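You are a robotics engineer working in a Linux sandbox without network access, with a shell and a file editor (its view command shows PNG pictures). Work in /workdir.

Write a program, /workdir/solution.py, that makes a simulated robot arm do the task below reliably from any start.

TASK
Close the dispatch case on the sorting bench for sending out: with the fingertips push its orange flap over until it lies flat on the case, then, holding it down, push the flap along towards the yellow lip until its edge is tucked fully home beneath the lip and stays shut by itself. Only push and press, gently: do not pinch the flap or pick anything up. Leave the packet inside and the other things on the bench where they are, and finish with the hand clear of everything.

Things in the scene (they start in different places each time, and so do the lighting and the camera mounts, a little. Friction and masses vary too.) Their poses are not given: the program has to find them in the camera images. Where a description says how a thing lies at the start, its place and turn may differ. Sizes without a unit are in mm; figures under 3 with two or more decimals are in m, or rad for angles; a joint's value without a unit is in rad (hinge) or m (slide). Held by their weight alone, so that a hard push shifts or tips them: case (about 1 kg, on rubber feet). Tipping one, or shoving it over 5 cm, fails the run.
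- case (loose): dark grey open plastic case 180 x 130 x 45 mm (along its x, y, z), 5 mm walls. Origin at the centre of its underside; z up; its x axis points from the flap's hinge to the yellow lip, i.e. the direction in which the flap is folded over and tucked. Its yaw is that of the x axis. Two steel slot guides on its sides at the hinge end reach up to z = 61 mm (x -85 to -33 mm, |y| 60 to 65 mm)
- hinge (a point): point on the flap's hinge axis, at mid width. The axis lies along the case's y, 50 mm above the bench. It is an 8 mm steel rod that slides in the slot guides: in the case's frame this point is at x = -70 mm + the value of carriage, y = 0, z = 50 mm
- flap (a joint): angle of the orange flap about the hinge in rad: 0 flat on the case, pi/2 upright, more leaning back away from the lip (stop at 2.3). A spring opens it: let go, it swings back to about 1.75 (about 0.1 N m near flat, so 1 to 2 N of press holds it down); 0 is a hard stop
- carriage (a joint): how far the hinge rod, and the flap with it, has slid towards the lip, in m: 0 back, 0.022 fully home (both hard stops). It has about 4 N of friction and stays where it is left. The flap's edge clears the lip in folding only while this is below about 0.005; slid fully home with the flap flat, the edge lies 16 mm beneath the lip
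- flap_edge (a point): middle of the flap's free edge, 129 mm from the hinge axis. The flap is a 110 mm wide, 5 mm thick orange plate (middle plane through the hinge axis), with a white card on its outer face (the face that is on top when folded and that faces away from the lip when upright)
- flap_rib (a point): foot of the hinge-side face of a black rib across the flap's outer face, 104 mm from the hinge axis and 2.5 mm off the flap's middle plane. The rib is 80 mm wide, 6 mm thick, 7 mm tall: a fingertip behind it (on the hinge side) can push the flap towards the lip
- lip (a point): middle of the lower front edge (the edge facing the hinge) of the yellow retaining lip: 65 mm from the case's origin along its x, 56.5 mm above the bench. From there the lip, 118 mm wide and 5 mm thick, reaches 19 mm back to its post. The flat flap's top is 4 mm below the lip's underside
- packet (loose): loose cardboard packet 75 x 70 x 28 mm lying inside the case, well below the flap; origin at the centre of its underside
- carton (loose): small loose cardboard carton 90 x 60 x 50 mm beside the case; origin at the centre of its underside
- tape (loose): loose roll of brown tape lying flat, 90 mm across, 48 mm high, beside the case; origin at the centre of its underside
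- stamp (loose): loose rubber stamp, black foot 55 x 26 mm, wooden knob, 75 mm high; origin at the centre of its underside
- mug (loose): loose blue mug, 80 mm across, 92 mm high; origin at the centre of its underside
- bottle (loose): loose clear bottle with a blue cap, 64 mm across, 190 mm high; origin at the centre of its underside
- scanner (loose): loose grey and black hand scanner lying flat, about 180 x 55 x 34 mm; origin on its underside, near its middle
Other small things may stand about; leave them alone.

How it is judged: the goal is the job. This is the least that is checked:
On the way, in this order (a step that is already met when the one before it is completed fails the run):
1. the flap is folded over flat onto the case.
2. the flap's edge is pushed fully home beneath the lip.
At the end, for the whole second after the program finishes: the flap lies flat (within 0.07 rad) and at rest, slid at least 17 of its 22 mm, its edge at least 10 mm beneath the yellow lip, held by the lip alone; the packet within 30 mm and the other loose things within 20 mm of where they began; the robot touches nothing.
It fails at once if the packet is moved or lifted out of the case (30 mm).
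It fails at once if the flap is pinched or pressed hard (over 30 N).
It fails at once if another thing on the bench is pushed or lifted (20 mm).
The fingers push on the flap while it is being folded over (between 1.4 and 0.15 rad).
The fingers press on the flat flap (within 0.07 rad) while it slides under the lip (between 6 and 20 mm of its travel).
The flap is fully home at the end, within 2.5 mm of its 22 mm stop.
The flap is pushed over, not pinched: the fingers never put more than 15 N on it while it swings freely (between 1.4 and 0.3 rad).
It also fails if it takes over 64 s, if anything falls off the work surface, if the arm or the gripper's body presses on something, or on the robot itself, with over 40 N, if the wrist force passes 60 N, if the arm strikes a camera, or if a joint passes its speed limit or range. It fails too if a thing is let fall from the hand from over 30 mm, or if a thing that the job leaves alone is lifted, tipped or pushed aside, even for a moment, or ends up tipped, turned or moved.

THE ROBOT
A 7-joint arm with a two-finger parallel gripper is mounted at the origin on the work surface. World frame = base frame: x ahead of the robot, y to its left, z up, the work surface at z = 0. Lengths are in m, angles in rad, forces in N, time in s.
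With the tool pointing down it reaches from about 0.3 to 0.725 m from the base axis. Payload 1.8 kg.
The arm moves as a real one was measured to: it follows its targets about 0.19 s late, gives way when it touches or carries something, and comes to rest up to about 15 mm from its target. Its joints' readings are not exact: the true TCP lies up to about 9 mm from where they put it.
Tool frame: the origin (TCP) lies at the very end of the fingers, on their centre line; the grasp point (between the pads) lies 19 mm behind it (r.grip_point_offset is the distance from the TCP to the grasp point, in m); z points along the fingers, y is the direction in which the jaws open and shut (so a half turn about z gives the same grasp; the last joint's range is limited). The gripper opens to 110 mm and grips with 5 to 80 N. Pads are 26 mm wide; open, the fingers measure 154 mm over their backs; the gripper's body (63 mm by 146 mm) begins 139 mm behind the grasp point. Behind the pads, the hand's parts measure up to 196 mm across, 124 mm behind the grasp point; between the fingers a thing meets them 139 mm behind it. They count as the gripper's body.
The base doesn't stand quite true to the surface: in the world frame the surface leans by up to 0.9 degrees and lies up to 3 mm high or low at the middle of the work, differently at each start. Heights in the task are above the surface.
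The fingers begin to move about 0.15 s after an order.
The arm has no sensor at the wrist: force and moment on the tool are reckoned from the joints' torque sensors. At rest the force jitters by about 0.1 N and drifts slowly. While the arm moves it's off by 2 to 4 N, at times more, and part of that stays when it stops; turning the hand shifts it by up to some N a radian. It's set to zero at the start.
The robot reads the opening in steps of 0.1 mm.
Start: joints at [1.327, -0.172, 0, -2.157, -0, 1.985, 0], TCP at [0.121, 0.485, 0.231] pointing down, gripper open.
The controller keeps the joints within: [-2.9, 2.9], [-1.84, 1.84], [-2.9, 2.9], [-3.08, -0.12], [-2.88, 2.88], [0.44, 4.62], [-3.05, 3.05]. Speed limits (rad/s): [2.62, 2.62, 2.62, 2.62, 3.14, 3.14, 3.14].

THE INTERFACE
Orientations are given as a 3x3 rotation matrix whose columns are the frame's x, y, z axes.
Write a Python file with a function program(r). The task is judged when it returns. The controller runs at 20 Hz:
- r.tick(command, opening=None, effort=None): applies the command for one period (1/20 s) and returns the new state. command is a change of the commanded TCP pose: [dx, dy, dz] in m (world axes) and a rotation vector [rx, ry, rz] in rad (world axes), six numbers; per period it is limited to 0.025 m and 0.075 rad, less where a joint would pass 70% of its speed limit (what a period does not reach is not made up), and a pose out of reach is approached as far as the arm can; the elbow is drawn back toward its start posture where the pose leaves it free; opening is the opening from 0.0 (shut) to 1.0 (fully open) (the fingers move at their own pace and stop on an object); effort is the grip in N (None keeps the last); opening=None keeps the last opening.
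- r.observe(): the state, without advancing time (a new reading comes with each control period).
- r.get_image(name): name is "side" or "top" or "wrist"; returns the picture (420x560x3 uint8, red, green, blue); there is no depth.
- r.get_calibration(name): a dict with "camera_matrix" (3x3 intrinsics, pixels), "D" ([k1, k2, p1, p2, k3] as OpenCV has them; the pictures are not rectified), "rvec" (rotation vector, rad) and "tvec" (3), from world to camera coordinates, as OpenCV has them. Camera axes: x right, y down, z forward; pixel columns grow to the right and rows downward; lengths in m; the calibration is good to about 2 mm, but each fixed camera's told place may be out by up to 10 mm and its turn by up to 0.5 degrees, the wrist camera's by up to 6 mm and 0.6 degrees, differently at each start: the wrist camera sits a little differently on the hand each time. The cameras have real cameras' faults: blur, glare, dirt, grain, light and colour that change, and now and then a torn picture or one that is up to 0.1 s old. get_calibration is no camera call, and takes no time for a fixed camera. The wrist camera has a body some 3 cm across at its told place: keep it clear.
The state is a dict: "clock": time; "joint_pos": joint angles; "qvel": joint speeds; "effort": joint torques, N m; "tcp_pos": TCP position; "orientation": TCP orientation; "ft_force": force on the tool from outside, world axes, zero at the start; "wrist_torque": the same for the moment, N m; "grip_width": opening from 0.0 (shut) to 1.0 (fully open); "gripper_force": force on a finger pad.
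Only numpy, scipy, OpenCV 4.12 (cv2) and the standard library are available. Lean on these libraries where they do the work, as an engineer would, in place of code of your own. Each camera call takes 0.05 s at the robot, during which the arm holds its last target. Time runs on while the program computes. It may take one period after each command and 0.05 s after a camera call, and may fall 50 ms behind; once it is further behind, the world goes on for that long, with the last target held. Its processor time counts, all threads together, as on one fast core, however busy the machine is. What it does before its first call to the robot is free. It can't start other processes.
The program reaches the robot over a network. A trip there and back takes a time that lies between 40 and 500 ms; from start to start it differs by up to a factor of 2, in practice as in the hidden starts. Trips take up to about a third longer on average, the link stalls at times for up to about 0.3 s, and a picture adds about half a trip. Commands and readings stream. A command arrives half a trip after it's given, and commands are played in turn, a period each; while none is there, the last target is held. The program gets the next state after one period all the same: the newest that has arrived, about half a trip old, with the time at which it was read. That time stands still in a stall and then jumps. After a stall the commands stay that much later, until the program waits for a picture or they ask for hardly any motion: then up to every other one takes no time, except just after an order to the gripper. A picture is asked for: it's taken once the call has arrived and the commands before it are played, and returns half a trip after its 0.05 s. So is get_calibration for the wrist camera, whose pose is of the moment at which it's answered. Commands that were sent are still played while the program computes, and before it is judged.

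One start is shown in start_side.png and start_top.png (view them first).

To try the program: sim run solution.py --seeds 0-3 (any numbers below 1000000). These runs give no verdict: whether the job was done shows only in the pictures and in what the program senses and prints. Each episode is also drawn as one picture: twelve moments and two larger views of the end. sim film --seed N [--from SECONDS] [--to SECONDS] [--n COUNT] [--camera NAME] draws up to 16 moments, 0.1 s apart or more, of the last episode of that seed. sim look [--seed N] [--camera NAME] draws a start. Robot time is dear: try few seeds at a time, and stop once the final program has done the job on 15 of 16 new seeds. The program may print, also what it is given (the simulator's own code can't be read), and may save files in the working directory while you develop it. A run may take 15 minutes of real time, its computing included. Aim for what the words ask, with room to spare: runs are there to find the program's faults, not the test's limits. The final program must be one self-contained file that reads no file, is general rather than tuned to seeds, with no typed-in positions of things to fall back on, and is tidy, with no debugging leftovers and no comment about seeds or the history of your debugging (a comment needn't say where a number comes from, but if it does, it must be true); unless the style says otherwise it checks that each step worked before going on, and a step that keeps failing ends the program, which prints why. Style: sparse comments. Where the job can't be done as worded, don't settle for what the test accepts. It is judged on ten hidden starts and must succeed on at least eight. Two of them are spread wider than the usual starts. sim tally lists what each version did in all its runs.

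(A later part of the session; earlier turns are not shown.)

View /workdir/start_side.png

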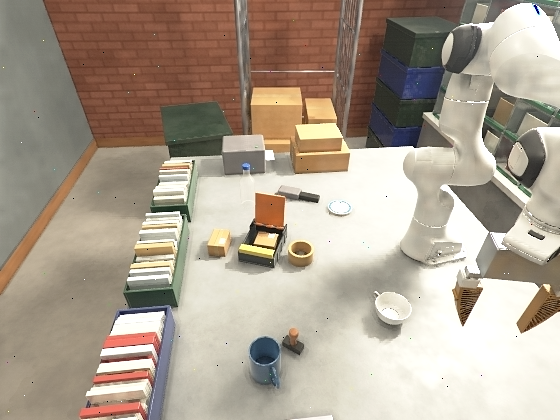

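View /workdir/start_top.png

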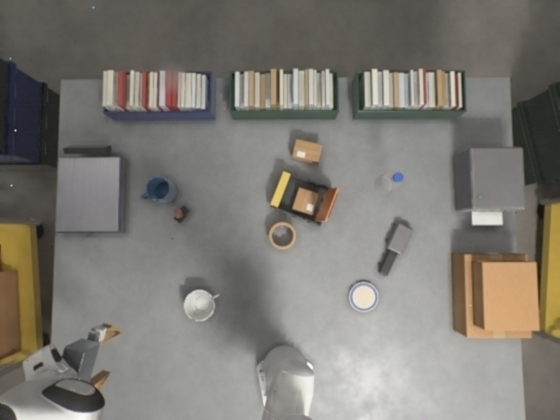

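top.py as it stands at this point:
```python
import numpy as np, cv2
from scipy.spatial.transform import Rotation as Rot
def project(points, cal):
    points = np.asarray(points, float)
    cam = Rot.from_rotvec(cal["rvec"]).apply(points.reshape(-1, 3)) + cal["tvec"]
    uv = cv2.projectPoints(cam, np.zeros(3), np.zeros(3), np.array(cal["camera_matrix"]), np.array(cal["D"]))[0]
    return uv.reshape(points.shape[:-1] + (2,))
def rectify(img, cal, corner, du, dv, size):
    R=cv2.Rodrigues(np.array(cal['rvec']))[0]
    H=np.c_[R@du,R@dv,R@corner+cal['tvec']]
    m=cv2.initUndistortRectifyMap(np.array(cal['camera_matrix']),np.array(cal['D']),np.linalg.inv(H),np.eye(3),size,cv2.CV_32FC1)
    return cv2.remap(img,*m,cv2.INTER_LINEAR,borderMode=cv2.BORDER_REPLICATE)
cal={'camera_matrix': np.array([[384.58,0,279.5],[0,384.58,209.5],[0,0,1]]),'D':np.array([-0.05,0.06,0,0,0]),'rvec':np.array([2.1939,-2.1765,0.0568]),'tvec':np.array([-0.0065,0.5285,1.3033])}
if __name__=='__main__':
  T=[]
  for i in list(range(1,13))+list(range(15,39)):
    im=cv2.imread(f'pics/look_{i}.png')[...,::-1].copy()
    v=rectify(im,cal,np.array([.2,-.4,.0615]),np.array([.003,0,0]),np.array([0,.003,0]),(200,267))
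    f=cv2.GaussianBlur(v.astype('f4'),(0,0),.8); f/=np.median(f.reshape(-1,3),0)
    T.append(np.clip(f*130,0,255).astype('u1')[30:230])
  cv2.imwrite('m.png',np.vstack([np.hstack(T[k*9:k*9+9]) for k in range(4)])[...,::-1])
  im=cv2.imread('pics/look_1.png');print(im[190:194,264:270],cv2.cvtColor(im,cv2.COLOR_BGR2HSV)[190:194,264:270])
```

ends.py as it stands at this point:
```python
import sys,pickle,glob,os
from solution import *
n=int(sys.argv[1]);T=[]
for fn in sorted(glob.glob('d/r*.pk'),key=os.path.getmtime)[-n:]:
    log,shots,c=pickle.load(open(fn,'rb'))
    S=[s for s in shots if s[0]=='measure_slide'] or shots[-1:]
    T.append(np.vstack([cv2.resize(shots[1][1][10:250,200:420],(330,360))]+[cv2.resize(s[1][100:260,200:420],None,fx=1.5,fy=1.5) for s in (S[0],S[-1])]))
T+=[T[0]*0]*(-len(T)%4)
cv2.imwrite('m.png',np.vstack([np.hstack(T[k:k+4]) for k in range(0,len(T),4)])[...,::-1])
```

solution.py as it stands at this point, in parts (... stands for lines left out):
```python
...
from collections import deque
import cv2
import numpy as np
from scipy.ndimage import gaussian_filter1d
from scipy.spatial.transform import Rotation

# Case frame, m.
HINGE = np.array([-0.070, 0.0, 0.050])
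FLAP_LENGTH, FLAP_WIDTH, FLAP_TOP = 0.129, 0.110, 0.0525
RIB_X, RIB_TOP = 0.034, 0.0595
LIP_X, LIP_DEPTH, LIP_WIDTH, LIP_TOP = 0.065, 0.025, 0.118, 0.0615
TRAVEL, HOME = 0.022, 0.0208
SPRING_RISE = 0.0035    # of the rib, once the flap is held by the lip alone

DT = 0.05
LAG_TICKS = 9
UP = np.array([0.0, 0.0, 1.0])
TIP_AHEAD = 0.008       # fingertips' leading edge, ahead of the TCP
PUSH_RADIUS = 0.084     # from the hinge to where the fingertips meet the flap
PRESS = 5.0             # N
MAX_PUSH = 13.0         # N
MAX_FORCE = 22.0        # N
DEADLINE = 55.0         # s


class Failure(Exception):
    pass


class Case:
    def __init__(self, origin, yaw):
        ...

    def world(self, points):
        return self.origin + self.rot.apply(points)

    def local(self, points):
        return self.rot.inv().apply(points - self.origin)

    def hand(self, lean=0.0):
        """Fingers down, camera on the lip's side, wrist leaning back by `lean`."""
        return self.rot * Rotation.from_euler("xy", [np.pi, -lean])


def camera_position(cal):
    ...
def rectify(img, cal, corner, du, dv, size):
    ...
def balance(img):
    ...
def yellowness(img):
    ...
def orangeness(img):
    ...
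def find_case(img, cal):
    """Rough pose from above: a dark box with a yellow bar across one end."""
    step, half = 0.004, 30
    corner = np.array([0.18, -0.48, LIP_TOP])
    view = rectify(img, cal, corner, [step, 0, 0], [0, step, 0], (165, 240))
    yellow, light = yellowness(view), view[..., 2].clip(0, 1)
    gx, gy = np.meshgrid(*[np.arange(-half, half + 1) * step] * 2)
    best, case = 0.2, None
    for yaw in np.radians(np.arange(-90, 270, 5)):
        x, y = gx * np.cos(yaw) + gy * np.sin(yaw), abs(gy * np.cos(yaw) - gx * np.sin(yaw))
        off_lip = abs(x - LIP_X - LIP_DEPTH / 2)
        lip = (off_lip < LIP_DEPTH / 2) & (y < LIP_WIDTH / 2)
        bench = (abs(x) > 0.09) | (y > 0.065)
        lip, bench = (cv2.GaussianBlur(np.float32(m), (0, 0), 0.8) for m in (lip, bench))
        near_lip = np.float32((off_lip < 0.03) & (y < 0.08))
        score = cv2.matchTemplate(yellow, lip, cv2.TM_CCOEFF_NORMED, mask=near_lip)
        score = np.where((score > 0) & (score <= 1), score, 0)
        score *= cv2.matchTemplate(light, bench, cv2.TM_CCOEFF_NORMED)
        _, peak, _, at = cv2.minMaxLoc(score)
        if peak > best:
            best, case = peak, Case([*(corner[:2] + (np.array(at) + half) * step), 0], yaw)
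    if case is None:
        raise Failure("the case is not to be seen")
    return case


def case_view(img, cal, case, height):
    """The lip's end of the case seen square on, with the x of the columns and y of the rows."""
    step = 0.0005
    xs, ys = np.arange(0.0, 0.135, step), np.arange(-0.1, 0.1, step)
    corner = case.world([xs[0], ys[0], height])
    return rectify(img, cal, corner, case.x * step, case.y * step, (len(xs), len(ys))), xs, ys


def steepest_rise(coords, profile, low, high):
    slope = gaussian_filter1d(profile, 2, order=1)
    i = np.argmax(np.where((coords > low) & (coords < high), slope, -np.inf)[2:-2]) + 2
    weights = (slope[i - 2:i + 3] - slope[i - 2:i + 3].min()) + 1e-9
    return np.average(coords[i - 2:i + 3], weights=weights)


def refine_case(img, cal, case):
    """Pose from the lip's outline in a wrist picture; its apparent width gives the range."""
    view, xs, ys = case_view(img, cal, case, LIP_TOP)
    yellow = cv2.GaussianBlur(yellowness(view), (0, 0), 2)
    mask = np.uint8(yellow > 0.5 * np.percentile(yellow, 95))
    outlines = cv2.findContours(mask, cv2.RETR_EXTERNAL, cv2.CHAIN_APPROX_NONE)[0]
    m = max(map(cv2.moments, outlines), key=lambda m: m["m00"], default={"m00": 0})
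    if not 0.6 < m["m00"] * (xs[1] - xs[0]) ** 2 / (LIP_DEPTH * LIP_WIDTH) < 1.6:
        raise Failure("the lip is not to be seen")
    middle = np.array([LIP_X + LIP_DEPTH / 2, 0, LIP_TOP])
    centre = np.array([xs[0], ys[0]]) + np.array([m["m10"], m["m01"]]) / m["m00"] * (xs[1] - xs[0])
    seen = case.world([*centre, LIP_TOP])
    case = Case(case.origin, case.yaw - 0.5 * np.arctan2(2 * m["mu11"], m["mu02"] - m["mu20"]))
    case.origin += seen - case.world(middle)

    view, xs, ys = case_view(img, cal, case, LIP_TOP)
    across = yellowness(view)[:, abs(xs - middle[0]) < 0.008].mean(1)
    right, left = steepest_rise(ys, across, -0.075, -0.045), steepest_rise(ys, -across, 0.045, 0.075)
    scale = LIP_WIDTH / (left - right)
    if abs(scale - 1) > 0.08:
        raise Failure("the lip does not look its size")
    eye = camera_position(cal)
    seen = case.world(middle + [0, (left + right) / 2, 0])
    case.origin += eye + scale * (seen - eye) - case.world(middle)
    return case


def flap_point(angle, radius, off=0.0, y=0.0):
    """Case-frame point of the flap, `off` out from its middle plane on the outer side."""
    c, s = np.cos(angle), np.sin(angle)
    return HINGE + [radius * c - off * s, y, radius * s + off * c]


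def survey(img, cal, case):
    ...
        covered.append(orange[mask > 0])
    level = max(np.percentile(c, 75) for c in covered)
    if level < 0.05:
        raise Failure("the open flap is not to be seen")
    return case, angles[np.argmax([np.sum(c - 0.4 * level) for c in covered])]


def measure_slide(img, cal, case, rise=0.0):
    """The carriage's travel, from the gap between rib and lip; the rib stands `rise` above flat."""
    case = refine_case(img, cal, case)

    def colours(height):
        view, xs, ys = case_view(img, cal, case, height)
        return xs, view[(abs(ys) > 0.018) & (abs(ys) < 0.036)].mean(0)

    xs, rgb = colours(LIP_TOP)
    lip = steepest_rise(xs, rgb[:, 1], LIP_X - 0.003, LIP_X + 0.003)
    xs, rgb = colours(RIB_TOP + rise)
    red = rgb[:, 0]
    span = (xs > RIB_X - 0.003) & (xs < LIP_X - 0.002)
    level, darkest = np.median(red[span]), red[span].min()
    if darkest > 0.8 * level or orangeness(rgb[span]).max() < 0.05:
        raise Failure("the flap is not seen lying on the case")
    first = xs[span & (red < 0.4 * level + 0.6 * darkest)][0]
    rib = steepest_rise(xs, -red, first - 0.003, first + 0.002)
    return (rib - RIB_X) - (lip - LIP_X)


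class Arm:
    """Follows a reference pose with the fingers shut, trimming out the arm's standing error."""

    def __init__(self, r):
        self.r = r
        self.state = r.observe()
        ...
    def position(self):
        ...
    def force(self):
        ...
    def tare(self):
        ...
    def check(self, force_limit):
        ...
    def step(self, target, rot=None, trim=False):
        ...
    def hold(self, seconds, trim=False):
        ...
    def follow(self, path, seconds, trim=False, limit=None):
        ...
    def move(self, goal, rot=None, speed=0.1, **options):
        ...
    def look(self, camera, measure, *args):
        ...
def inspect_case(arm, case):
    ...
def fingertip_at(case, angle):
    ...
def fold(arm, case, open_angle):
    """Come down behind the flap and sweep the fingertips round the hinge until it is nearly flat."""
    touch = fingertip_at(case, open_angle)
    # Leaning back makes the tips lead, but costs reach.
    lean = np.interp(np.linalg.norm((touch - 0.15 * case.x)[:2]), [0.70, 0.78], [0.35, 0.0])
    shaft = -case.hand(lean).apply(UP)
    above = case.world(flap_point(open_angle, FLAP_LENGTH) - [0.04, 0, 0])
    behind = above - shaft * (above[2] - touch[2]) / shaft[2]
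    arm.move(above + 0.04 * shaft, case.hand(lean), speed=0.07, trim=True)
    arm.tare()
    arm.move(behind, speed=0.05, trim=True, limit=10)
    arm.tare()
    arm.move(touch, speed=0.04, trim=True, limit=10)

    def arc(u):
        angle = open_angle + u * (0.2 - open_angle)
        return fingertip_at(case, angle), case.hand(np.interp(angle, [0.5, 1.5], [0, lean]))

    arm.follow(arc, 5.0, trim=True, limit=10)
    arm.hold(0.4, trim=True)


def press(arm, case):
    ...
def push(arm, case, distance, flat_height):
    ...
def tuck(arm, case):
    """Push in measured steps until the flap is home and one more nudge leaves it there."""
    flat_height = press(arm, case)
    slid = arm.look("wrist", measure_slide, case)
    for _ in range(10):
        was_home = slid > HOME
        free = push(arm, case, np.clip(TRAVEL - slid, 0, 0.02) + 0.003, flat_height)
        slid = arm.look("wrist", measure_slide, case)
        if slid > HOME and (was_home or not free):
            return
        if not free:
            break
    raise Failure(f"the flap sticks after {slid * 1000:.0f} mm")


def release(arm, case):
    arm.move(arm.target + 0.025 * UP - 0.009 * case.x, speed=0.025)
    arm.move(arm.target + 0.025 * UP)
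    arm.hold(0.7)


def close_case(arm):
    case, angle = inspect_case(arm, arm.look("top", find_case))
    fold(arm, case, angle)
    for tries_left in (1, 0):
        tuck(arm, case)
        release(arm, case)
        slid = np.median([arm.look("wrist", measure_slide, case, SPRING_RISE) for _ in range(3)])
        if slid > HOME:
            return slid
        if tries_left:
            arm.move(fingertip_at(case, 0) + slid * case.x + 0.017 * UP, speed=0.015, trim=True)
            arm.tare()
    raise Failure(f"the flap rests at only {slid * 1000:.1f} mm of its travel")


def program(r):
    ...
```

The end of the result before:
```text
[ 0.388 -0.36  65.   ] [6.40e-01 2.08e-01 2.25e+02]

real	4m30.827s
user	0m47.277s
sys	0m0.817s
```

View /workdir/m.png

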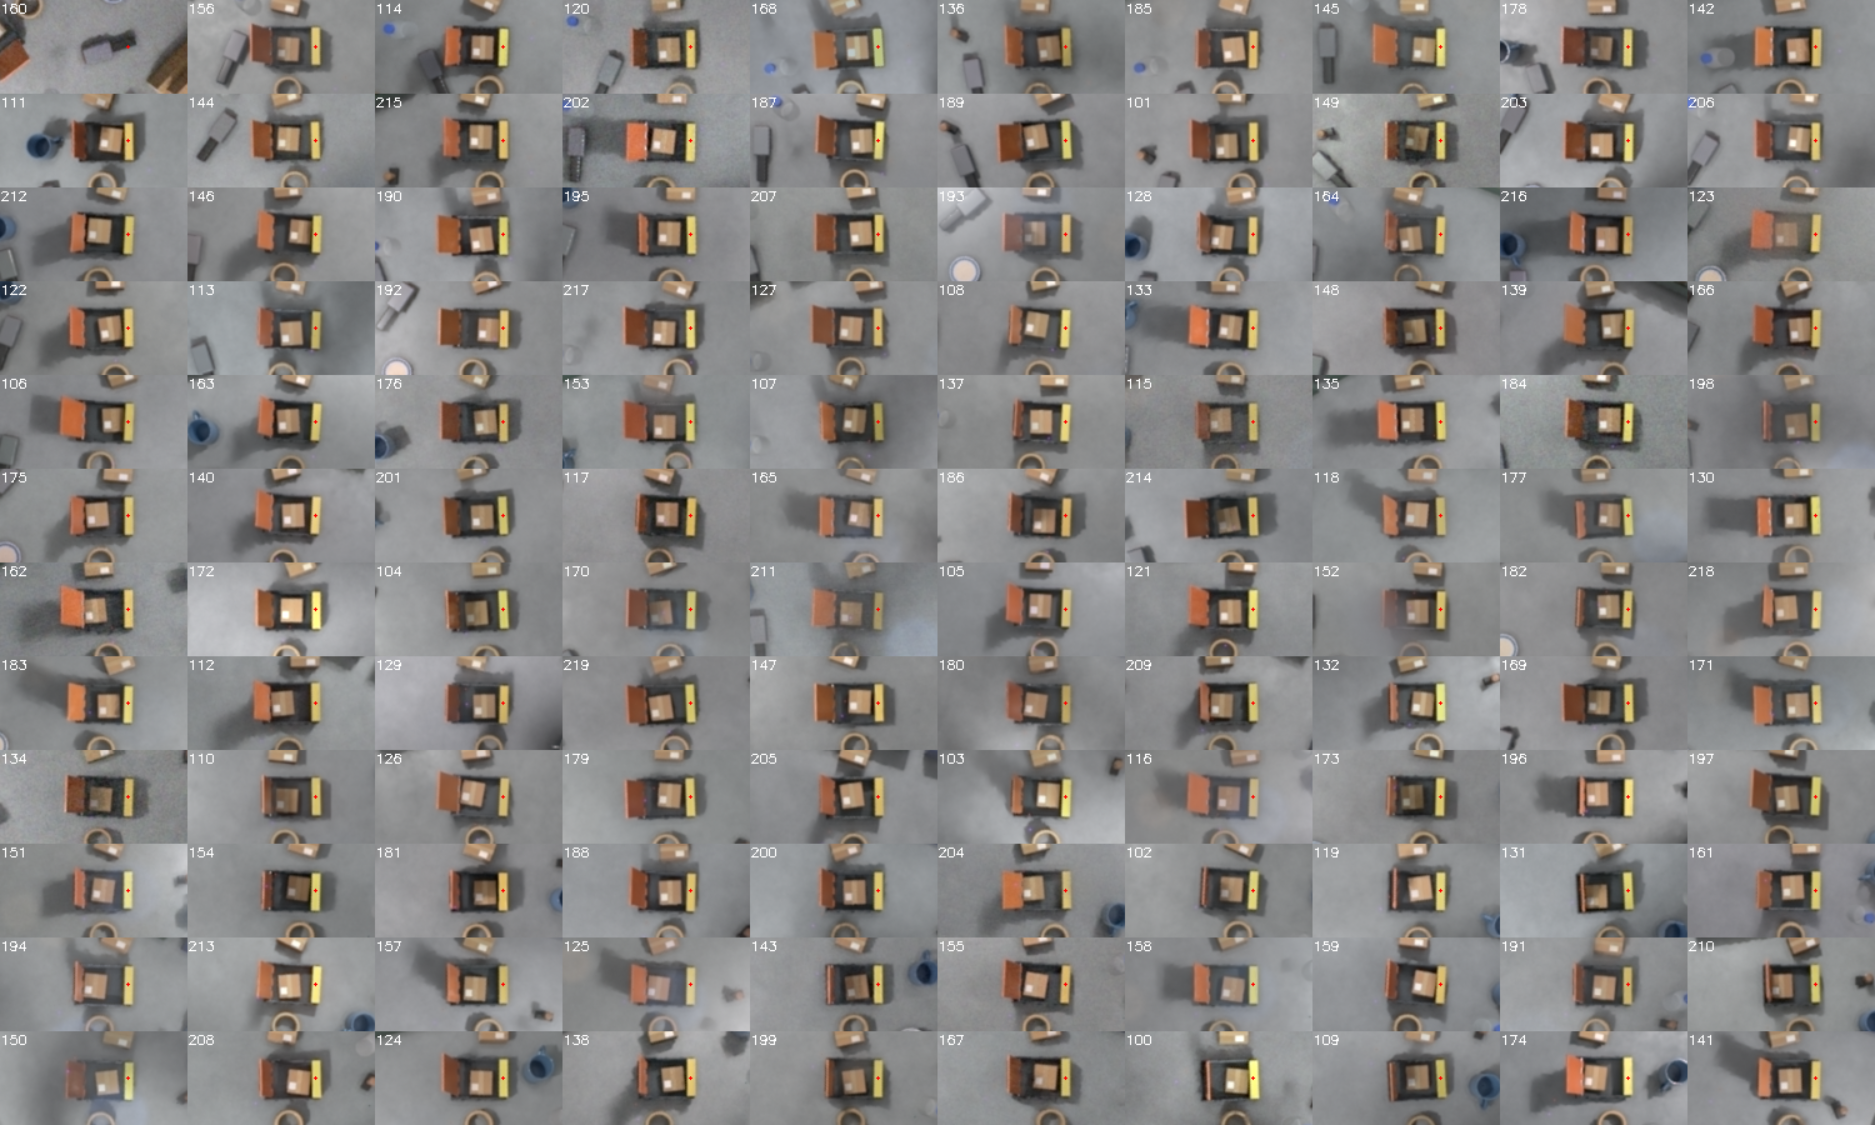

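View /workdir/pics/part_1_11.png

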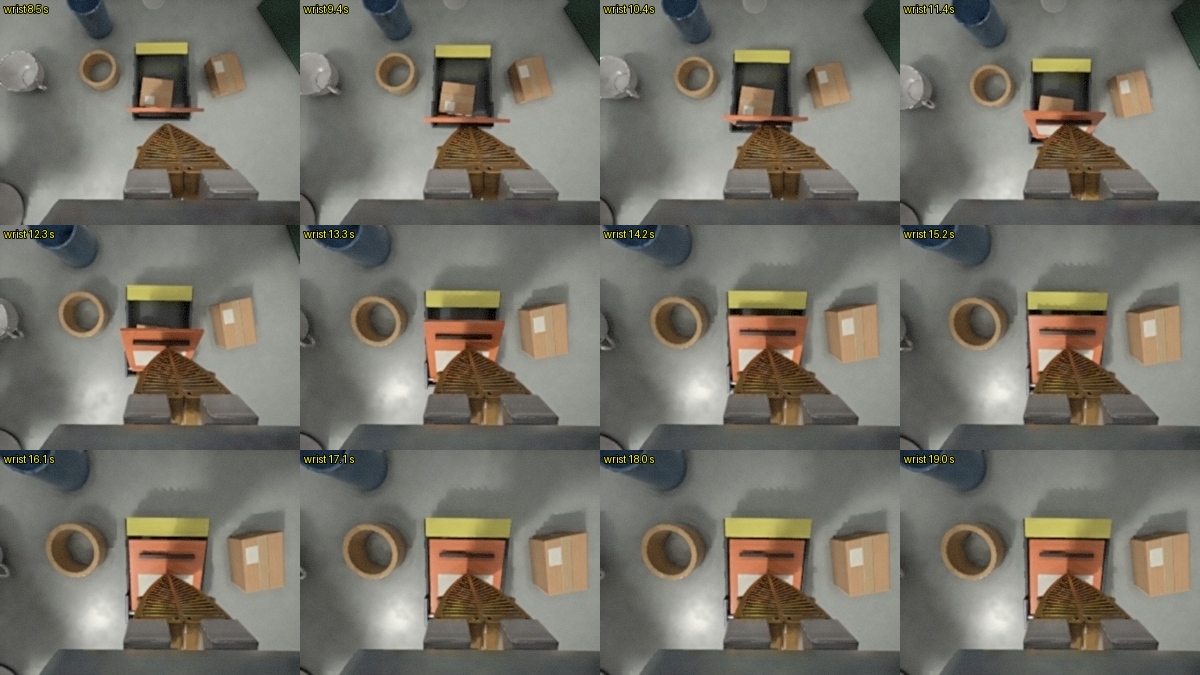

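```bash
cd /workdir; python3 - <<'E'
s=open('solution.py').read()
def rep(a,b):
    global s
    assert a in s,a
    s=s.replace(a,b)
def block(a,b,t):
    global s
    s=s[:s.index(a)]+t+s[s.index(b):]
rep('''        _, peak, _, at = cv2.minMaxLoc(score)
''','''        score *= np.sqrt(cv2.matchTemplate(yellow, lip / lip.sum(), cv2.TM_CCORR).clip(0, 0.15) / 0.15)
        _, peak, _, at = cv2.minMaxLoc(score)
''')
rep("best, case = 0.2, None","best, case = 0.15, None")
block("def refine_case","def flap_point",'''def refine_case(img, cal, case):
    """Pose from the lip's edges in a wrist picture; its apparent width gives the range."""
    middle = np.array([LIP_X + LIP_DEPTH / 2, 0, LIP_TOP])
    picture = yellowness(img)
    yellow, xs, ys = case_view(picture, cal, case, LIP_TOP)
    step = xs[1] - xs[0]
    inner, outer = (cv2.blur(yellow, (int((LIP_DEPTH + rim) / step), int((LIP_WIDTH + rim) / step)),
                             borderType=cv2.BORDER_CONSTANT) for rim in (0, 0.02))
    _, contrast, _, (u, v) = cv2.minMaxLoc(inner - outer)
    if contrast < max(0.02, 0.25 * inner[v, u]):
        raise Failure("the lip is not to be seen")
    case = case.moved(middle, [xs[u], ys[v], LIP_TOP])

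    for reach in (0.009, 0.004):
        yellow, xs, ys = case_view(picture, cal, case, LIP_TOP)
        right, left = (np.mean(bar_edges(xs, yellow[abs(ys - y) < 0.018].mean(0), middle[0], LIP_DEPTH, reach))
                       for y in (-0.035, 0.035))
        ends = bar_edges(ys, yellow[:, abs(xs - middle[0]) < 0.008].mean(1), 0, LIP_WIDTH, reach + 0.005)
        case = case.moved(middle, [(left + right) / 2, np.mean(ends), LIP_TOP], (right - left) / 0.07)

    ray = case.world(middle) - camera_position(cal)
    height = case.origin[2] + ray[2] * ((LIP_WIDTH + BLUR) / np.ptp(ends) - 1)
    return Case(case.origin + ray * (np.clip(height, -0.011, 0.011) - case.origin[2]) / ray[2], case.yaw)


''')
rep("def refine_case",'''def bar_edges(coords, profile, middle, width, reach):
    low, high = middle - width / 2, middle + width / 2
    return (steepest_rise(coords, profile, low - reach, low + reach),
            steepest_rise(coords, -profile, high - reach, high + reach))


def refine_case''')
rep("    def hand(self",'''    def moved(self, point, to, turn=0.0):
        """The same case turned about its `point`, and that shifted `to` another; both are local."""
        yaw = self.yaw + turn
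        return Case(self.world(to) - Rotation.from_euler("z", yaw).apply(point), yaw)

    def hand(self''')
rep("\nDT = 0.05","BLUR = 0.0012           # by which the lip looks too wide\n\nDT = 0.05")
block("def measure_slide","class Arm",'''def measure_slide(img, cal, case, rise=0.0):
    """The carriage's travel, from the gap between lip and rib (standing `rise` above flat),
    and the case's place along its x."""
    seen = refine_case(img, cal, case)

    def colours(height):
        view, xs, ys = case_view(img, cal, seen, height)
        return xs, view[(abs(ys) > 0.010) & (abs(ys) < 0.037)].mean(0)

    xs, rgb = colours(LIP_TOP)
    lip = steepest_rise(xs, rgb[:, 1], LIP_X - 0.003, LIP_X + 0.003)
    xs, rgb = colours(RIB_TOP + rise)
    red = rgb[:, 0]
    span = np.flatnonzero((xs > RIB_X - 0.004) & (xs < RIB_X + TRAVEL + 0.003))
    drop, i = min((red[i:i + 10].mean() / red[i - 6:i].mean(), i) for i in span)
    if drop > 0.9 or orangeness(rgb[span]).max() < 0.05:
        raise Failure("the flap is not seen lying on the case")
    rib = steepest_rise(xs, -red, xs[i] - 0.0025, xs[i] + 0.002)
    return (rib - RIB_X) - (lip - LIP_X), seen.origin @ case.x


''')
block("    slid = arm.look(\"wrist\", measure_slide, case)\n    for","        if slid > HOME and",'''    slid, start = arm.look("wrist", measure_slide, case)
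    for _ in range(10):
        was_home = slid > HOME
        free = push(arm, case, np.clip(TRAVEL - slid, 0, 0.018) + 0.004, flat_height)
        slid, place = arm.look("wrist", measure_slide, case)
        if place - start > MAX_SHOVE or not free:
            slid, place = arm.look("wrist", measure_slide, case)
            free = free and place - start <= MAX_SHOVE
''')
rep("DEADLINE =","MAX_SHOVE = 0.006       # of the case, m\nDEADLINE =")
rep("case, SPRING_RISE) for","case, SPRING_RISE)[0] for")
rep("    arm.move(arm.target + 0.025 * UP)\n","    arm.move(arm.target + 0.025 * UP)\n    arm.move(arm.target - 0.025 * case.x, speed=0.05)\n")
rep("[0.04, 0, 0]","[0.036, 0, 0]")
open('solution.py','w').write(s)
E
cat > off.py <<'E'
import pickle,glob,os
from solution import *
from top import cal
np.set_printoptions(precision=1,suppress=True,linewidth=220)
for s,fn,o,yaw,_ in pickle.load(open('d/looks.p','rb')):
    c=find_case(balance(cv2.imread(fn)[...,::-1]),cal)
    if np.linalg.norm(c.origin-o)>.009 or abs(c.yaw-yaw)>.1: print('changed',s,o*1e3,c.origin*1e3,np.degrees(c.yaw))
rng=np.random.default_rng(0)
def smudge(im):
    y,x=np.mgrid[:420,:560];a=.85*np.exp(-((x-rng.uniform(230,390))**2+(y-rng.uniform(40,220))**2)/2/rng.uniform(15,40)**2)[...,None]
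    return im*(1-a)+a*(.75*cv2.GaussianBlur(im,(0,0),7)+.25*im.mean())
def run(n,im,cal,c,a):
    c=Case(*c)
    if n=='survey':
        k,an=survey(balance(im),cal,c);return np.r_[k.origin*1e3,np.degrees([k.yaw,an])]
    k=refine_case(balance(im),cal,c)
    return np.r_[measure_slide(balance(im),cal,c,*a)[0],c.local(k.origin)[0],k.origin[2]]*1e3
for fn in sorted(glob.glob('d/r*.pk'),key=os.path.getmtime):
    print(fn)
    for n,im,cl,c,a in pickle.load(open(fn,'rb'))[1][1:]:
        v=run(n,im,cl,c,a);E=[];f=0
        for _ in range(12):
            try:E.append(run(n,smudge(im),cl,c,a)-v)
            except Failure:f+=1
        print('  ',n,v,'smudged max err',np.abs(E).max(0),'fails',f)
E
python3 off.py
```

```text
changed 160 [ 388. -360.    0.] [604. -84.   0.] 95.0
d/r322040_53465.pk
   survey [542.5 -39.    7.1  62.4 101.7] smudged max err [0.2 0.2 0.9 0.1 0. ] fails 0
   survey [543.1 -38.4   7.8  62.5 101.7] smudged max err [0.4 0.2 1.3 0.1 0. ] fails 0
   measure_slide [2.3 4.  7.4] smudged max err [0.3 0.  0.3] fails 0
   measure_slide [10.5  4.5  7.8] smudged max err [0.3 0.  0.4] fails 0
   measure_slide [22.4  4.8  8.3] smudged max err [0.4 0.  0.3] fails 0
   measure_slide [21.8  4.9  8.2] smudged max err [0.1 0.  0.2] fails 0
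   measure_slide [21.8  4.4  9.5] smudged max err [0.3 0.1 0.4] fails 0
d/r149268_68930.pk
   survey [ 616.5 -220.9    2.4   82.5   91.7] smudged max err [0.3 0.1 0.7 0.1 0. ] fails 0
   survey [ 616.9 -220.1    1.9   82.2   91.7] smudged max err [1.5 1.2 6.6 0.2 1.4] fails 0
   measure_slide [2.4 2.3 2.1] smudged max err [0.1 0.  0.3] fails 0
   measure_slide [2.1 2.6 1.5] smudged max err [0.1 0.1 0.5] fails 0
   measure_slide [10.9  2.9  2.2] smudged max err [0.2 0.1 0.3] fails 0
   measure_slide [22.5  2.9  2.5] smudged max err [0.2 0.3 1.1] fails 0
   measure_slide [22.5  3.   2.3] smudged max err [0.  0.1 0.6] fails 0
   measure_slide [22.3  2.6  3. ] smudged max err [0.1 0.2 0.6] fails 0
   measure_slide [22.3  2.6  3.1] smudged max err [0.  0.2 0.4] fails 0
   measure_slide [22.3  2.4  2.3] smudged max err [0.1 0.2 0.5] fails 0
d/r189627_73884.pk
   survey [ 596.  -202.8    5.7   88.9  101.7] smudged max err [0.5 0.5 2.  0.3 1.4] fails 0
   survey [ 596.5 -201.6    5.9   88.6  101.7] smudged max err [0.1 0.4 1.7 0.1 1.4] fails 0
   measure_slide [1.  3.7 6.2] smudged max err [25.3  0.   0.4] fails 0
   measure_slide [26.7  4.1  5.6] smudged max err [25.6  0.1  0.9] fails 0
   measure_slide [15.5  4.7  5.8] smudged max err [0.5 0.  0.2] fails 0
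   measure_slide [22.7  4.8  5.7] smudged max err [0.1 0.1 0.7] fails 1
   measure_slide [22.8  4.9  5.5] smudged max err [0.  0.  0.4] fails 0
   measure_slide [22.4  4.1  6.4] smudged max err [0.2 0.1 0.5] fails 0
   measure_slide [22.4  4.1  6.5] smudged max err [0.6 0.1 0.3] fails 0
   measure_slide [22.4  4.1  6.3] smudged max err [0.2 0.1 0.5] fails 0
d/r577760_4340.pk
   survey [598.4 209.    4.2 106.5  94.5] smudged max err [0.2 0.3 0.9 0.1 1.4] fails 0
   survey [598.6 207.4   3.9 106.6  93.1] smudged max err [0.3 0.5 1.7 0.1 0. ] fails 0
   measure_slide [1.5 3.2 3.6] smudged max err [25.6  0.1  0.3] fails 0
   measure_slide [1.5 3.5 3.6] smudged max err [0.1 0.  0.2] fails 0
   measure_slide [11.1  3.8  3.6] smudged max err [0.1 0.1 0.8] fails 0
   measure_slide [22.7  3.9  3.6] smudged max err [0.1 0.1 0.3] fails 0
   measure_slide [22.7  4.   3.5] smudged max err [0.  0.1 0.1] fails 0
   measure_slide [22.5  3.3  4.1] smudged max err [0.1 0.1 0.5] fails 0
   measure_slide [22.5  3.3  4. ] smudged max err [0.  0.1 0.4] fails 0
   measure_slide [22.5  3.2  4.1] smudged max err [0.  0.  0.5] fails 0
d/r669638_57886.pk
   survey [513.9  84.2   0.7  63.3  94.5] smudged max err [0.7 0.3 2.2 0.1 0. ] fails 0
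   survey [514.3  85.7   0.3  63.3  94.5] smudged max err [0.2 0.3 1.3 0.1 0. ] fails 0
   measure_slide [ 1.8  4.5 -2.1] smudged max err [0.1 0.  0.1] fails 0
   measure_slide [16.2  4.9 -1.9] smudged max err [0.3 0.  0.3] fails 0
   measure_slide [16.3  5.  -2. ] smudged max err [0.3 0.  0.4] fails 0
   measure_slide [16.4  5.1 -2. ] smudged max err [0.2 0.  0.1] fails 0
   measure_slide [18.4  5.3 -1.9] smudged max err [0.2 0.1 0.2] fails 0
   measure_slide [22.9  5.3 -2. ] smudged max err [0.1 0.1 0.4] fails 0
   measure_slide [22.9  5.4 -1.9] smudged max err [0. 0. 0.] fails 0
   measure_slide [22.7  4.9 -0.9] smudged max err [0.1 0.1 1. ] fails 0
   measure_slide [22.6  4.9 -0.9] smudged max err [0.1 0.2 1.1] fails 0
   measure_slide [22.7  4.9 -0.8] smudged max err [0.1 0.2 0.9] fails 0
```

```bash
cd /workdir; sed -i 's/RIB_X + TRAVEL + 0.003))/RIB_X + TRAVEL + 0.0015))/; s/red\[i:i + 10\].mean() \/ red/red[i + 2:i + 9].max() \/ red/' solution.py; sed -i "s/^for s,fn,o,yaw,_ in .*/for s,fn,o,yaw,_ in []:/" off.py; python3 off.py | grep measure | awk '{$1="";gsub("smudged max err","");printf "%s;",$0}'; echo; cat solution.py wrap.py > dev.py; for s in 142 160 168; do sim run dev.py --seeds $s; done; python3 ends.py 3; cp $(ls -t pics/film_*_142.png|head -1) f.png
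```

View /workdir/f.png

```text
 [2.3 4. 7.4]  [0.3 0. 0.3] fails 0; [10.5 4.5 7.8]  [0.3 0. 0.4] fails 0; [22.4 4.8 8.3]  [0.4 0. 0.3] fails 0; [21.8 4.9 8.2]  [0.1 0. 0.2] fails 0; [21.8 4.4 9.5]  [0.3 0.1 0.4] fails 0; [2.4 2.3 2.1]  [0.1 0. 0.3] fails 0; [2.1 2.6 1.5]  [0.1 0.1 0.5] fails 0; [10.9 2.9 2.2]  [0.2 0.1 0.3] fails 0; [22.5 2.9 2.5]  [0.2 0.3 1.1] fails 0; [22.5 3. 2.3]  [0. 0.1 0.6] fails 0; [22.3 2.6 3. ]  [0.1 0.2 0.6] fails 0; [22.3 2.6 3.1]  [0. 0.2 0.4] fails 0; [22.3 2.4 2.3]  [0.1 0.2 0.5] fails 0; [1. 3.7 6.2]  [0.2 0. 0.4] fails 0; [1. 4.1 5.6]  [0.1 0.1 0.9] fails 0; [15.5 4.7 5.8]  [0. 0. 0.2] fails 1; [22.7 4.8 5.7]  [0.1 0.1 0.7] fails 1; [22.8 4.9 5.5]  [0. 0. 0.4] fails 0; [22.4 4.1 6.4]  [0.2 0.1 0.5] fails 0; [22.4 4.1 6.5]  [0.1 0.1 0.3] fails 1; [22.4 4.1 6.3]  [0.2 0.1 0.5] fails 0; [1.5 3.2 3.6]  [0.1 0.1 0.3] fails 0; [1.5 3.5 3.6]  [0.1 0. 0.2] fails 0; [11.1 3.8 3.6]  [0.1 0.1 0.8] fails 0; [22.7 3.9 3.6]  [0.1 0.1 0.3] fails 0; [22.7 4. 3.5]  [0. 0.1 0.1] fails 0; [22.5 3.3 4.1]  [0.1 0.1 0.5] fails 0; [22.5 3.3 4. ]  [0. 0.1 0.4] fails 0; [22.5 3.2 4.1]  [0. 0. 0.5] fails 0; [ 1.8 4.5 -2.1]  [0.1 0. 0.1] fails 0; [16.2 4.9 -1.9]  [0.3 0. 0.3] fails 0; [16.3 5. -2. ]  [0.3 0. 0.4] fails 0; [16.4 5.1 -2. ]  [0.2 0. 0.1] fails 0; [18.4 5.3 -1.9]  [0.2 0.1 0.2] fails 0; [22.9 5.3 -2. ]  [0.1 0.1 0.4] fails 0; [22.9 5.4 -1.9]  [0. 0. 0.] fails 0; [22.7 4.9 -0.9]  [0.1 0.1 1. ] fails 0; [22.6 4.9 -0.9]  [0.1 0.2 1.1] fails 0; [22.7 4.9 -0.8]  [0.1 0.2 0.9] fails 0;
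seed 142: ran (36.21 s, 0.47 s of it while the program computed)
  peaks (forces smoothed over 0.04 s; joint_speed as a share of its limit): {'wrist_N': 10.8, 'joint_speed': 0.31}
  printed:
    0.7 find_case [ 528. -144.    0.] 115.0 
    6.5 survey [ 540.7 -158.4    0.6] 116.6 ang 1.72 
    7.1 survey [ 539.  -159.4   -1.3] 116.4 ang 1.72 
    15.9 fold None p [10.1  3.4 70.1] F [-1.2 -2.3  0.4]
    19.4 press 53.3 p [11.4  2.9 53.7] F [1.  1.5 6.5]
    20.1 measure_slide -3.3 ang -0.38 case at [ 1.3 -2.8  0.8]
    22.8 push True p [14.1  1.9 53.9] F [-4.6  1.6  5.9]
    23.5 measure_slide -2.5 ang -0.38 case at [ 1.7 -3.   0.7]
    26.2 push True p [34.8 -2.2 53.9] F [-4.3 -0.3  5.2]
    26.8 measure_slide 6.1 ang -0.38 case at [ 2.2 -3.2  1. ]
    29.3 push True p [48.5 -2.5 54.2] F [-7.5 -1.3  4.2]
    29.9 measure_slide 18.8 ang -0.38 case at [ 3.2 -3.4  1.3]
    31.1 push True p [53.9 -3.4 54.1] F [-9.1  0.6  2.7]
    31.8 measure_slide 18.6 ang -0.37 case at [ 8.8 -4.1  1. ]
    32.4 measure_slide 18.7 ang -0.37 case at [ 8.8 -4.2  1. ]
    Stopped: the flap sticks after 19 mm
    d/r464750_5429.pk
seed 142 drawn, picture: /workdir/pics/film_8_142.png
1 run
seed 160: ran (38.75 s, 0.45 s of it while the program computed)
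  peaks (forces smoothed over 0.04 s; joint_speed as a share of its limit): {'wrist_N': 8.72, 'joint_speed': 0.27}
  printed:
    0.7 find_case [604. -92.   0.] 95.0 
    6.3 survey [621.1 -89.   11. ] 98.6 ang 1.85 
    6.9 survey [620.5 -89.1  11. ] 98.4 ang 1.85 
    15.7 fold None p [ 7.7  5.  70.4] F [0.3 0.5 1.7]
    19.9 press 56.2 p [ 6.4  4.2 45.2] F [-0.3 -2.3  5.6]
    20.5 measure_slide 3.7 ang -0.18 case at [ 2.9 -4.  -4.5]
    23.2 push True p [12.5  2.4 45. ] F [-4.8  0.4  6.3]
    23.8 measure_slide 6.5 ang -0.18 case at [ 3.2 -4.  -4.5]
    26.2 push True p [30.7 -2.3 45.3] F [-2.8  0.1  4.8]
    26.8 measure_slide 9.5 ang -0.18 case at [ 3.1 -4.1 -5.3]
    28.9 push True p [45.6 -2.6 45.2] F [-4.   0.8  3.7]
    29.4 measure_slide 23.9 ang -0.18 case at [ 3.4 -4.5 -5.1]
    30.3 push True p [45.8 -2.6 45.2] F [-5.7  1.5  5.6]
    30.9 measure_slide 23.9 ang -0.18 case at [ 3.4 -4.4 -5.5]
    33.8 release None p [27.1  1.3 85.3] F [ 0.4  0.2 -1.4]
    34.4 measure_slide 23.6 ang -0.18 case at [ 2.8 -4.3 -4.4]
    35.0 measure_slide 23.6 ang -0.18 case at [ 2.7 -4.4 -4.9]
    35.5 measure_slide 23.6 ang -0.18 case at [ 2.9 -4.5 -3.9]
    Case closed: the flap has slid 23.6 mm
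    d/r851176_35621.pk
seed 160 drawn, picture: /workdir/pics/film_9_160.png
1 run
seed 168: ran (32.14 s, 0.45 s of it while the program computed)
  peaks (forces smoothed over 0.04 s; joint_speed as a share of its limit): {'wrist_N': 9.25, 'joint_speed': 0.31}
  printed:
    0.8 find_case [ 552. -168.    0.] 110.0 
    6.7 survey [ 556.5 -171.8    2.8] 107.9 ang 1.80 
    7.3 survey [ 556.2 -170.8    3.5] 107.6 ang 1.80 
    16.1 fold None p [ 6.9  3.4 72.8] F [-0.6 -0.4  1.2]
    19.8 press 55.8 p [ 9.4  2.6 52.7] F [4.4 0.1 6. ]
    20.6 measure_slide 3.2 ang -0.33 case at [ 1.5 -1.2 -0.3]
    23.2 push True p [13.5  2.  52.8] F [-3.9  1.2  5.7]
    23.9 measure_slide 6.7 ang -0.33 case at [ 2.2 -1.4 -0.7]
    26.3 push True p [32.1 -2.3 52.9] F [-3.  -1.   4.7]
    27.0 measure_slide the flap is not seen lying on the case 
    27.7 measure_slide the flap is not seen lying on the case 
    28.4 measure_slide the flap is not seen lying on the case 
    Stopped: the flap is not seen lying on the case
    d/r555476_24004.pk
seed 168 drawn, picture: /workdir/pics/film_10_168.png
1 run
```

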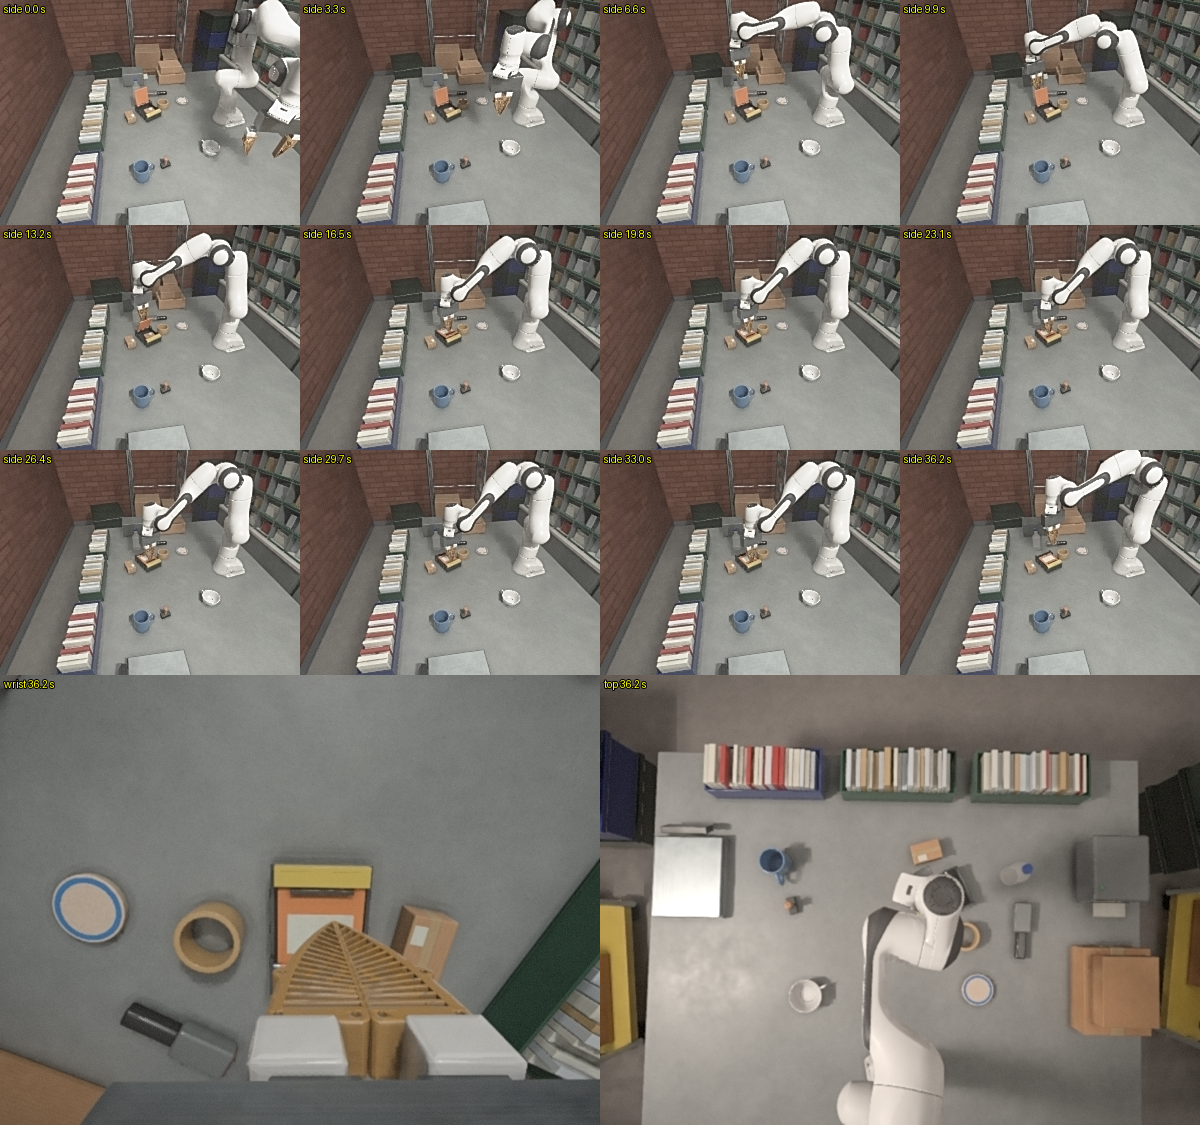

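```bash
cd /workdir; cat > prof.py <<'E'
import pickle,sys
from solution import *
rows=[]
for fn in sys.argv[1:]:
    S=[s for s in pickle.load(open(fn,'rb'))[1] if s[0]=='measure_slide'];T=[]
    for n,im,cl,c,a in (S[0],S[2],S[min(4,len(S)-1)],S[-1]):
        b=balance(im);k=refine_case(b,cl,Case(*c));v,xs,ys=case_view(im,cl,k,RIB_TOP)
        p=v[(abs(ys)>.01)&(abs(ys)<.037)].mean(0)
        v=cv2.resize(v[70:330,:210],None,fx=2,fy=2)
        for ch in range(3): cv2.polylines(v,[np.int32(np.c_[np.arange(len(p))*2,519-p[:,ch]*.7])],False,[255*(ch==j) for j in range(3)])
        for x in (34,56,65,90): cv2.line(v,(x*4,0),(x*4,60),(255,255,255))
        T.append(v)
    rows.append(np.hstack(T))
cv2.imwrite('m.png',np.vstack(rows)[...,::-1])
E
python3 prof.py d/r464750_5429.pk d/r851176_35621.pk d/r555476_24004.pk
```

View /workdir/m.png

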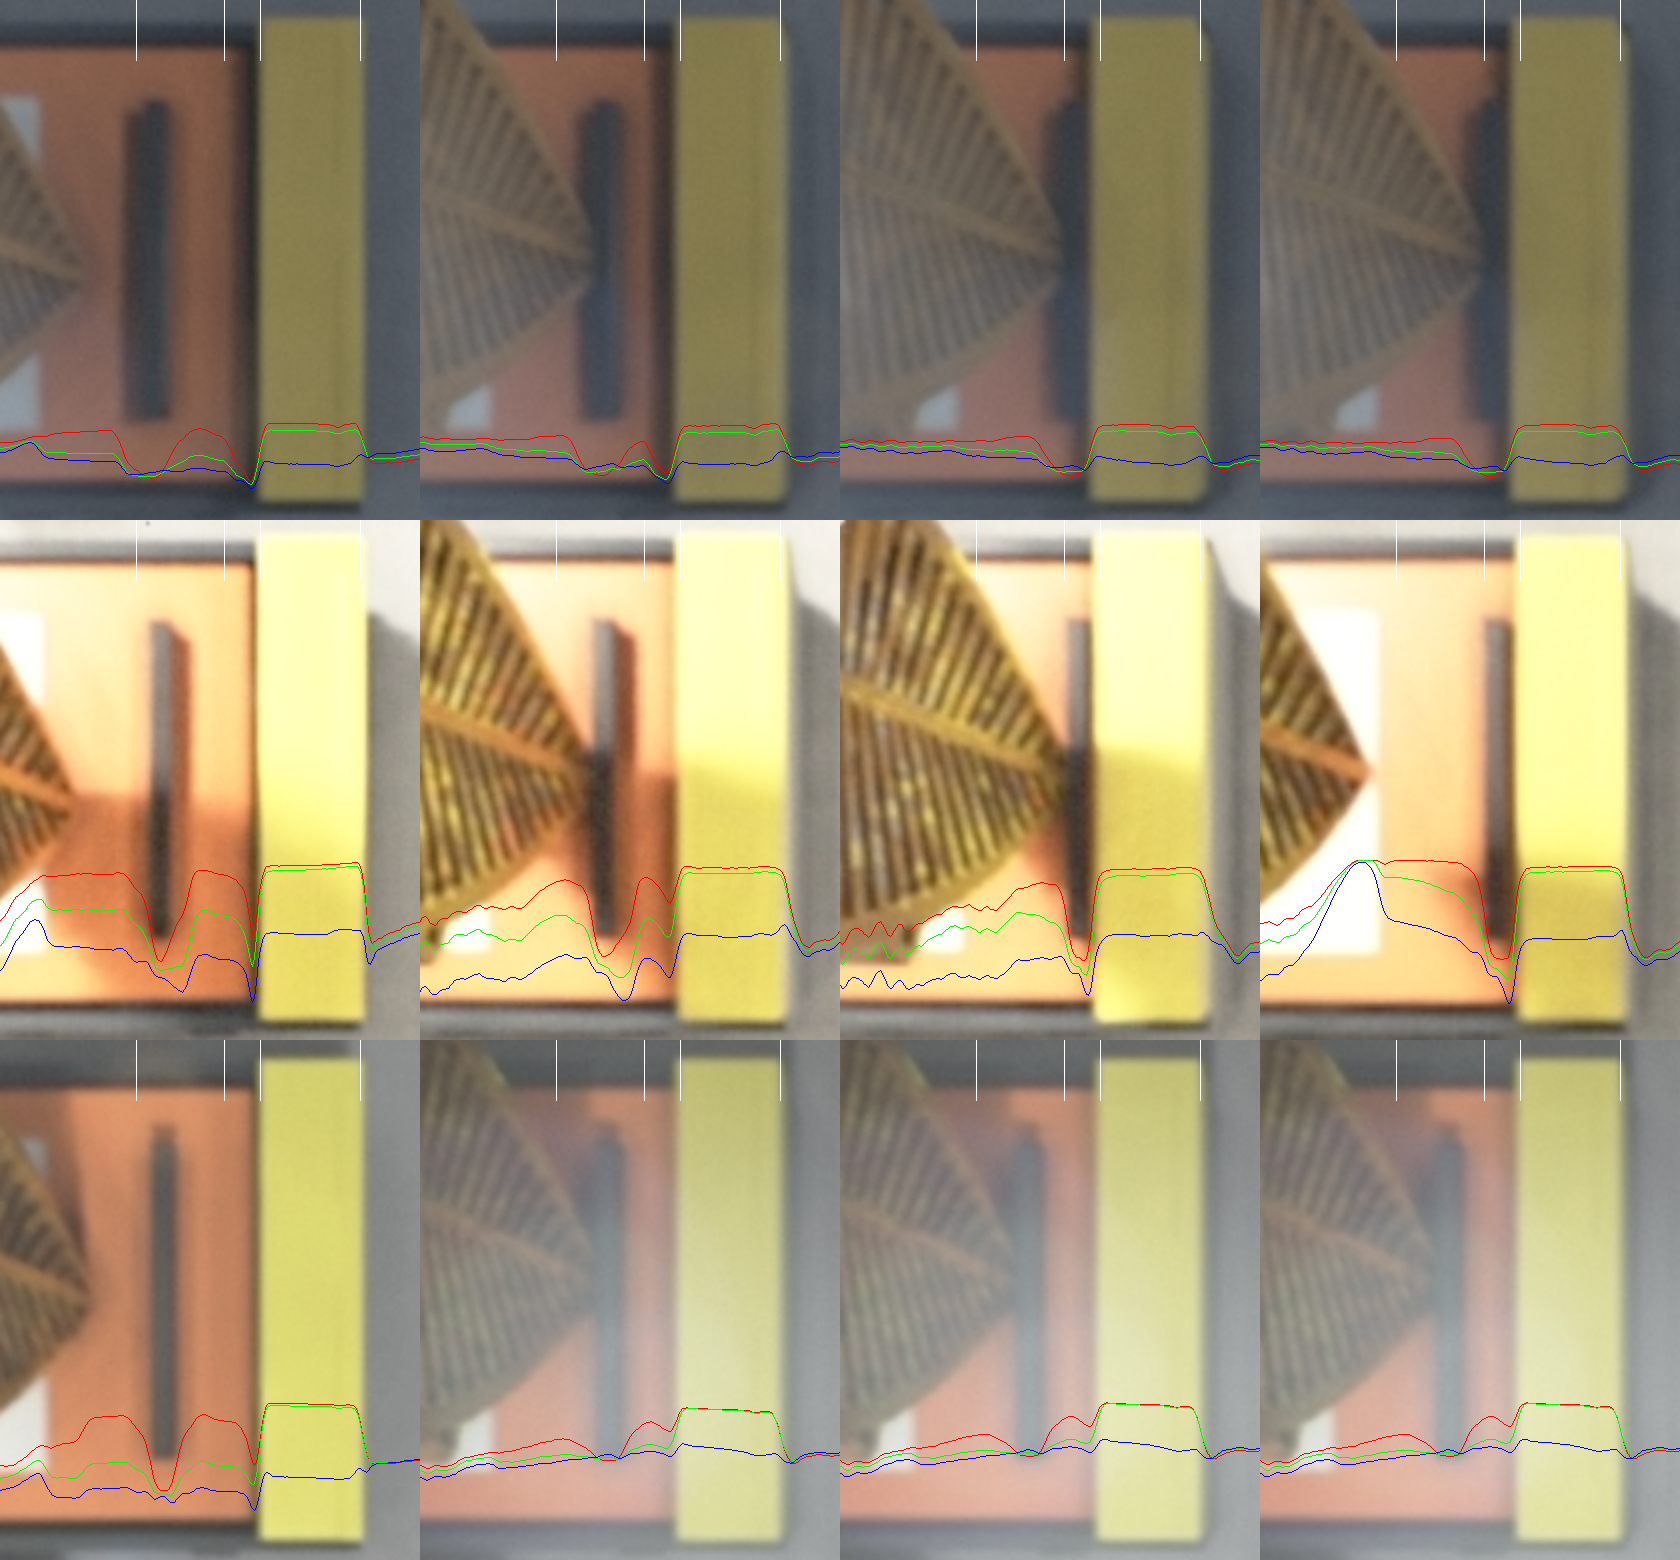

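```bash
cd /workdir; python3 - <<'E'
s=open('solution.py').read()
def rep(a,b):
    global s
    assert a in s,a
    s=s.replace(a,b)
def block(a,b,t):
    global s
    s=s[:s.index(a)]+t+s[s.index(b):]
block("def measure_slide","class Arm",'''def measure_slide(img, cal, case, rise=0.0):
    """The carriage's travel, from the edge of the white card (lying `rise` above flat),
    and the case's place along its x. Unlike the rib, the card casts no shadow."""
    seen = refine_case(img, cal, case)
    view, xs, ys = case_view(img, cal, seen, FLAP_TOP + rise)
    red, _, blue = view[(ys > 0.031) & (ys < 0.041)].mean(0).T
    tint = (red - blue) / (red + blue + 1e-6)
    edge = steepest_rise(xs, tint, CARD_X - 0.003, CARD_X + TRAVEL + 0.004)
    if np.diff(np.interp([edge - 0.003, edge + 0.003], xs, tint))[0] < 0.02:
        raise Failure("the flap is not seen lying on the case")
    edge = steepest_rise(xs, -blue, edge - 0.0025, edge + 0.0025)
    return edge - CARD_X, seen.origin @ case.x


''')
rep("RIB_X, RIB_TOP = 0.034, 0.0595","CARD_X = 0.0075         # the card's edge nearest the lip, flap flat and slid back")
rep("SPRING_RISE = 0.0035    # of the rib,","SPRING_RISE = 0.0027    # of that edge,")
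rep("np.arange(0.0, 0.135, step)","np.arange(-0.01, 0.135, step)")
open('solution.py','w').write(s)
E
python3 off.py | grep -v survey | sed 's/measure_slide//; s/smudged max err//'
```

```text
d/r322040_53465.pk
    [1.1 4.  7.4]  [0.1 0.  0.3] fails 0
    [9.3 4.5 7.8]  [0.1 0.  0.4] fails 0
    [20.8  4.8  8.3]  [0.  0.  0.3] fails 0
    [20.6  4.9  8.2]  [0.1 0.  0.2] fails 0
    [21.1  4.4  9.5]  [0.2 0.1 0.4] fails 0
d/r149268_68930.pk
    [-0.4  2.3  2.1]  [0.2 0.  0.3] fails 0
    [-0.7  2.6  1.5]  [0.2 0.1 0.5] fails 0
Traceback (most recent call last):
  File "/workdir/off.py", line 21, in <module>
    v=run(n,im,cl,c,a);E=[];f=0
  File "/workdir/off.py", line 17, in run
    return np.r_[measure_slide(balance(im),cal,c,*a)[0],c.local(k.origin)[0],k.origin[2]]*1e3
                 ~~~~~~~~~~~~~^^^^^^^^^^^^^^^^^^^^^^
  File "/workdir/solution.py", line 188, in measure_slide
    raise Failure("the flap is not seen lying on the case")
solution.Failure: the flap is not seen lying on the case
```

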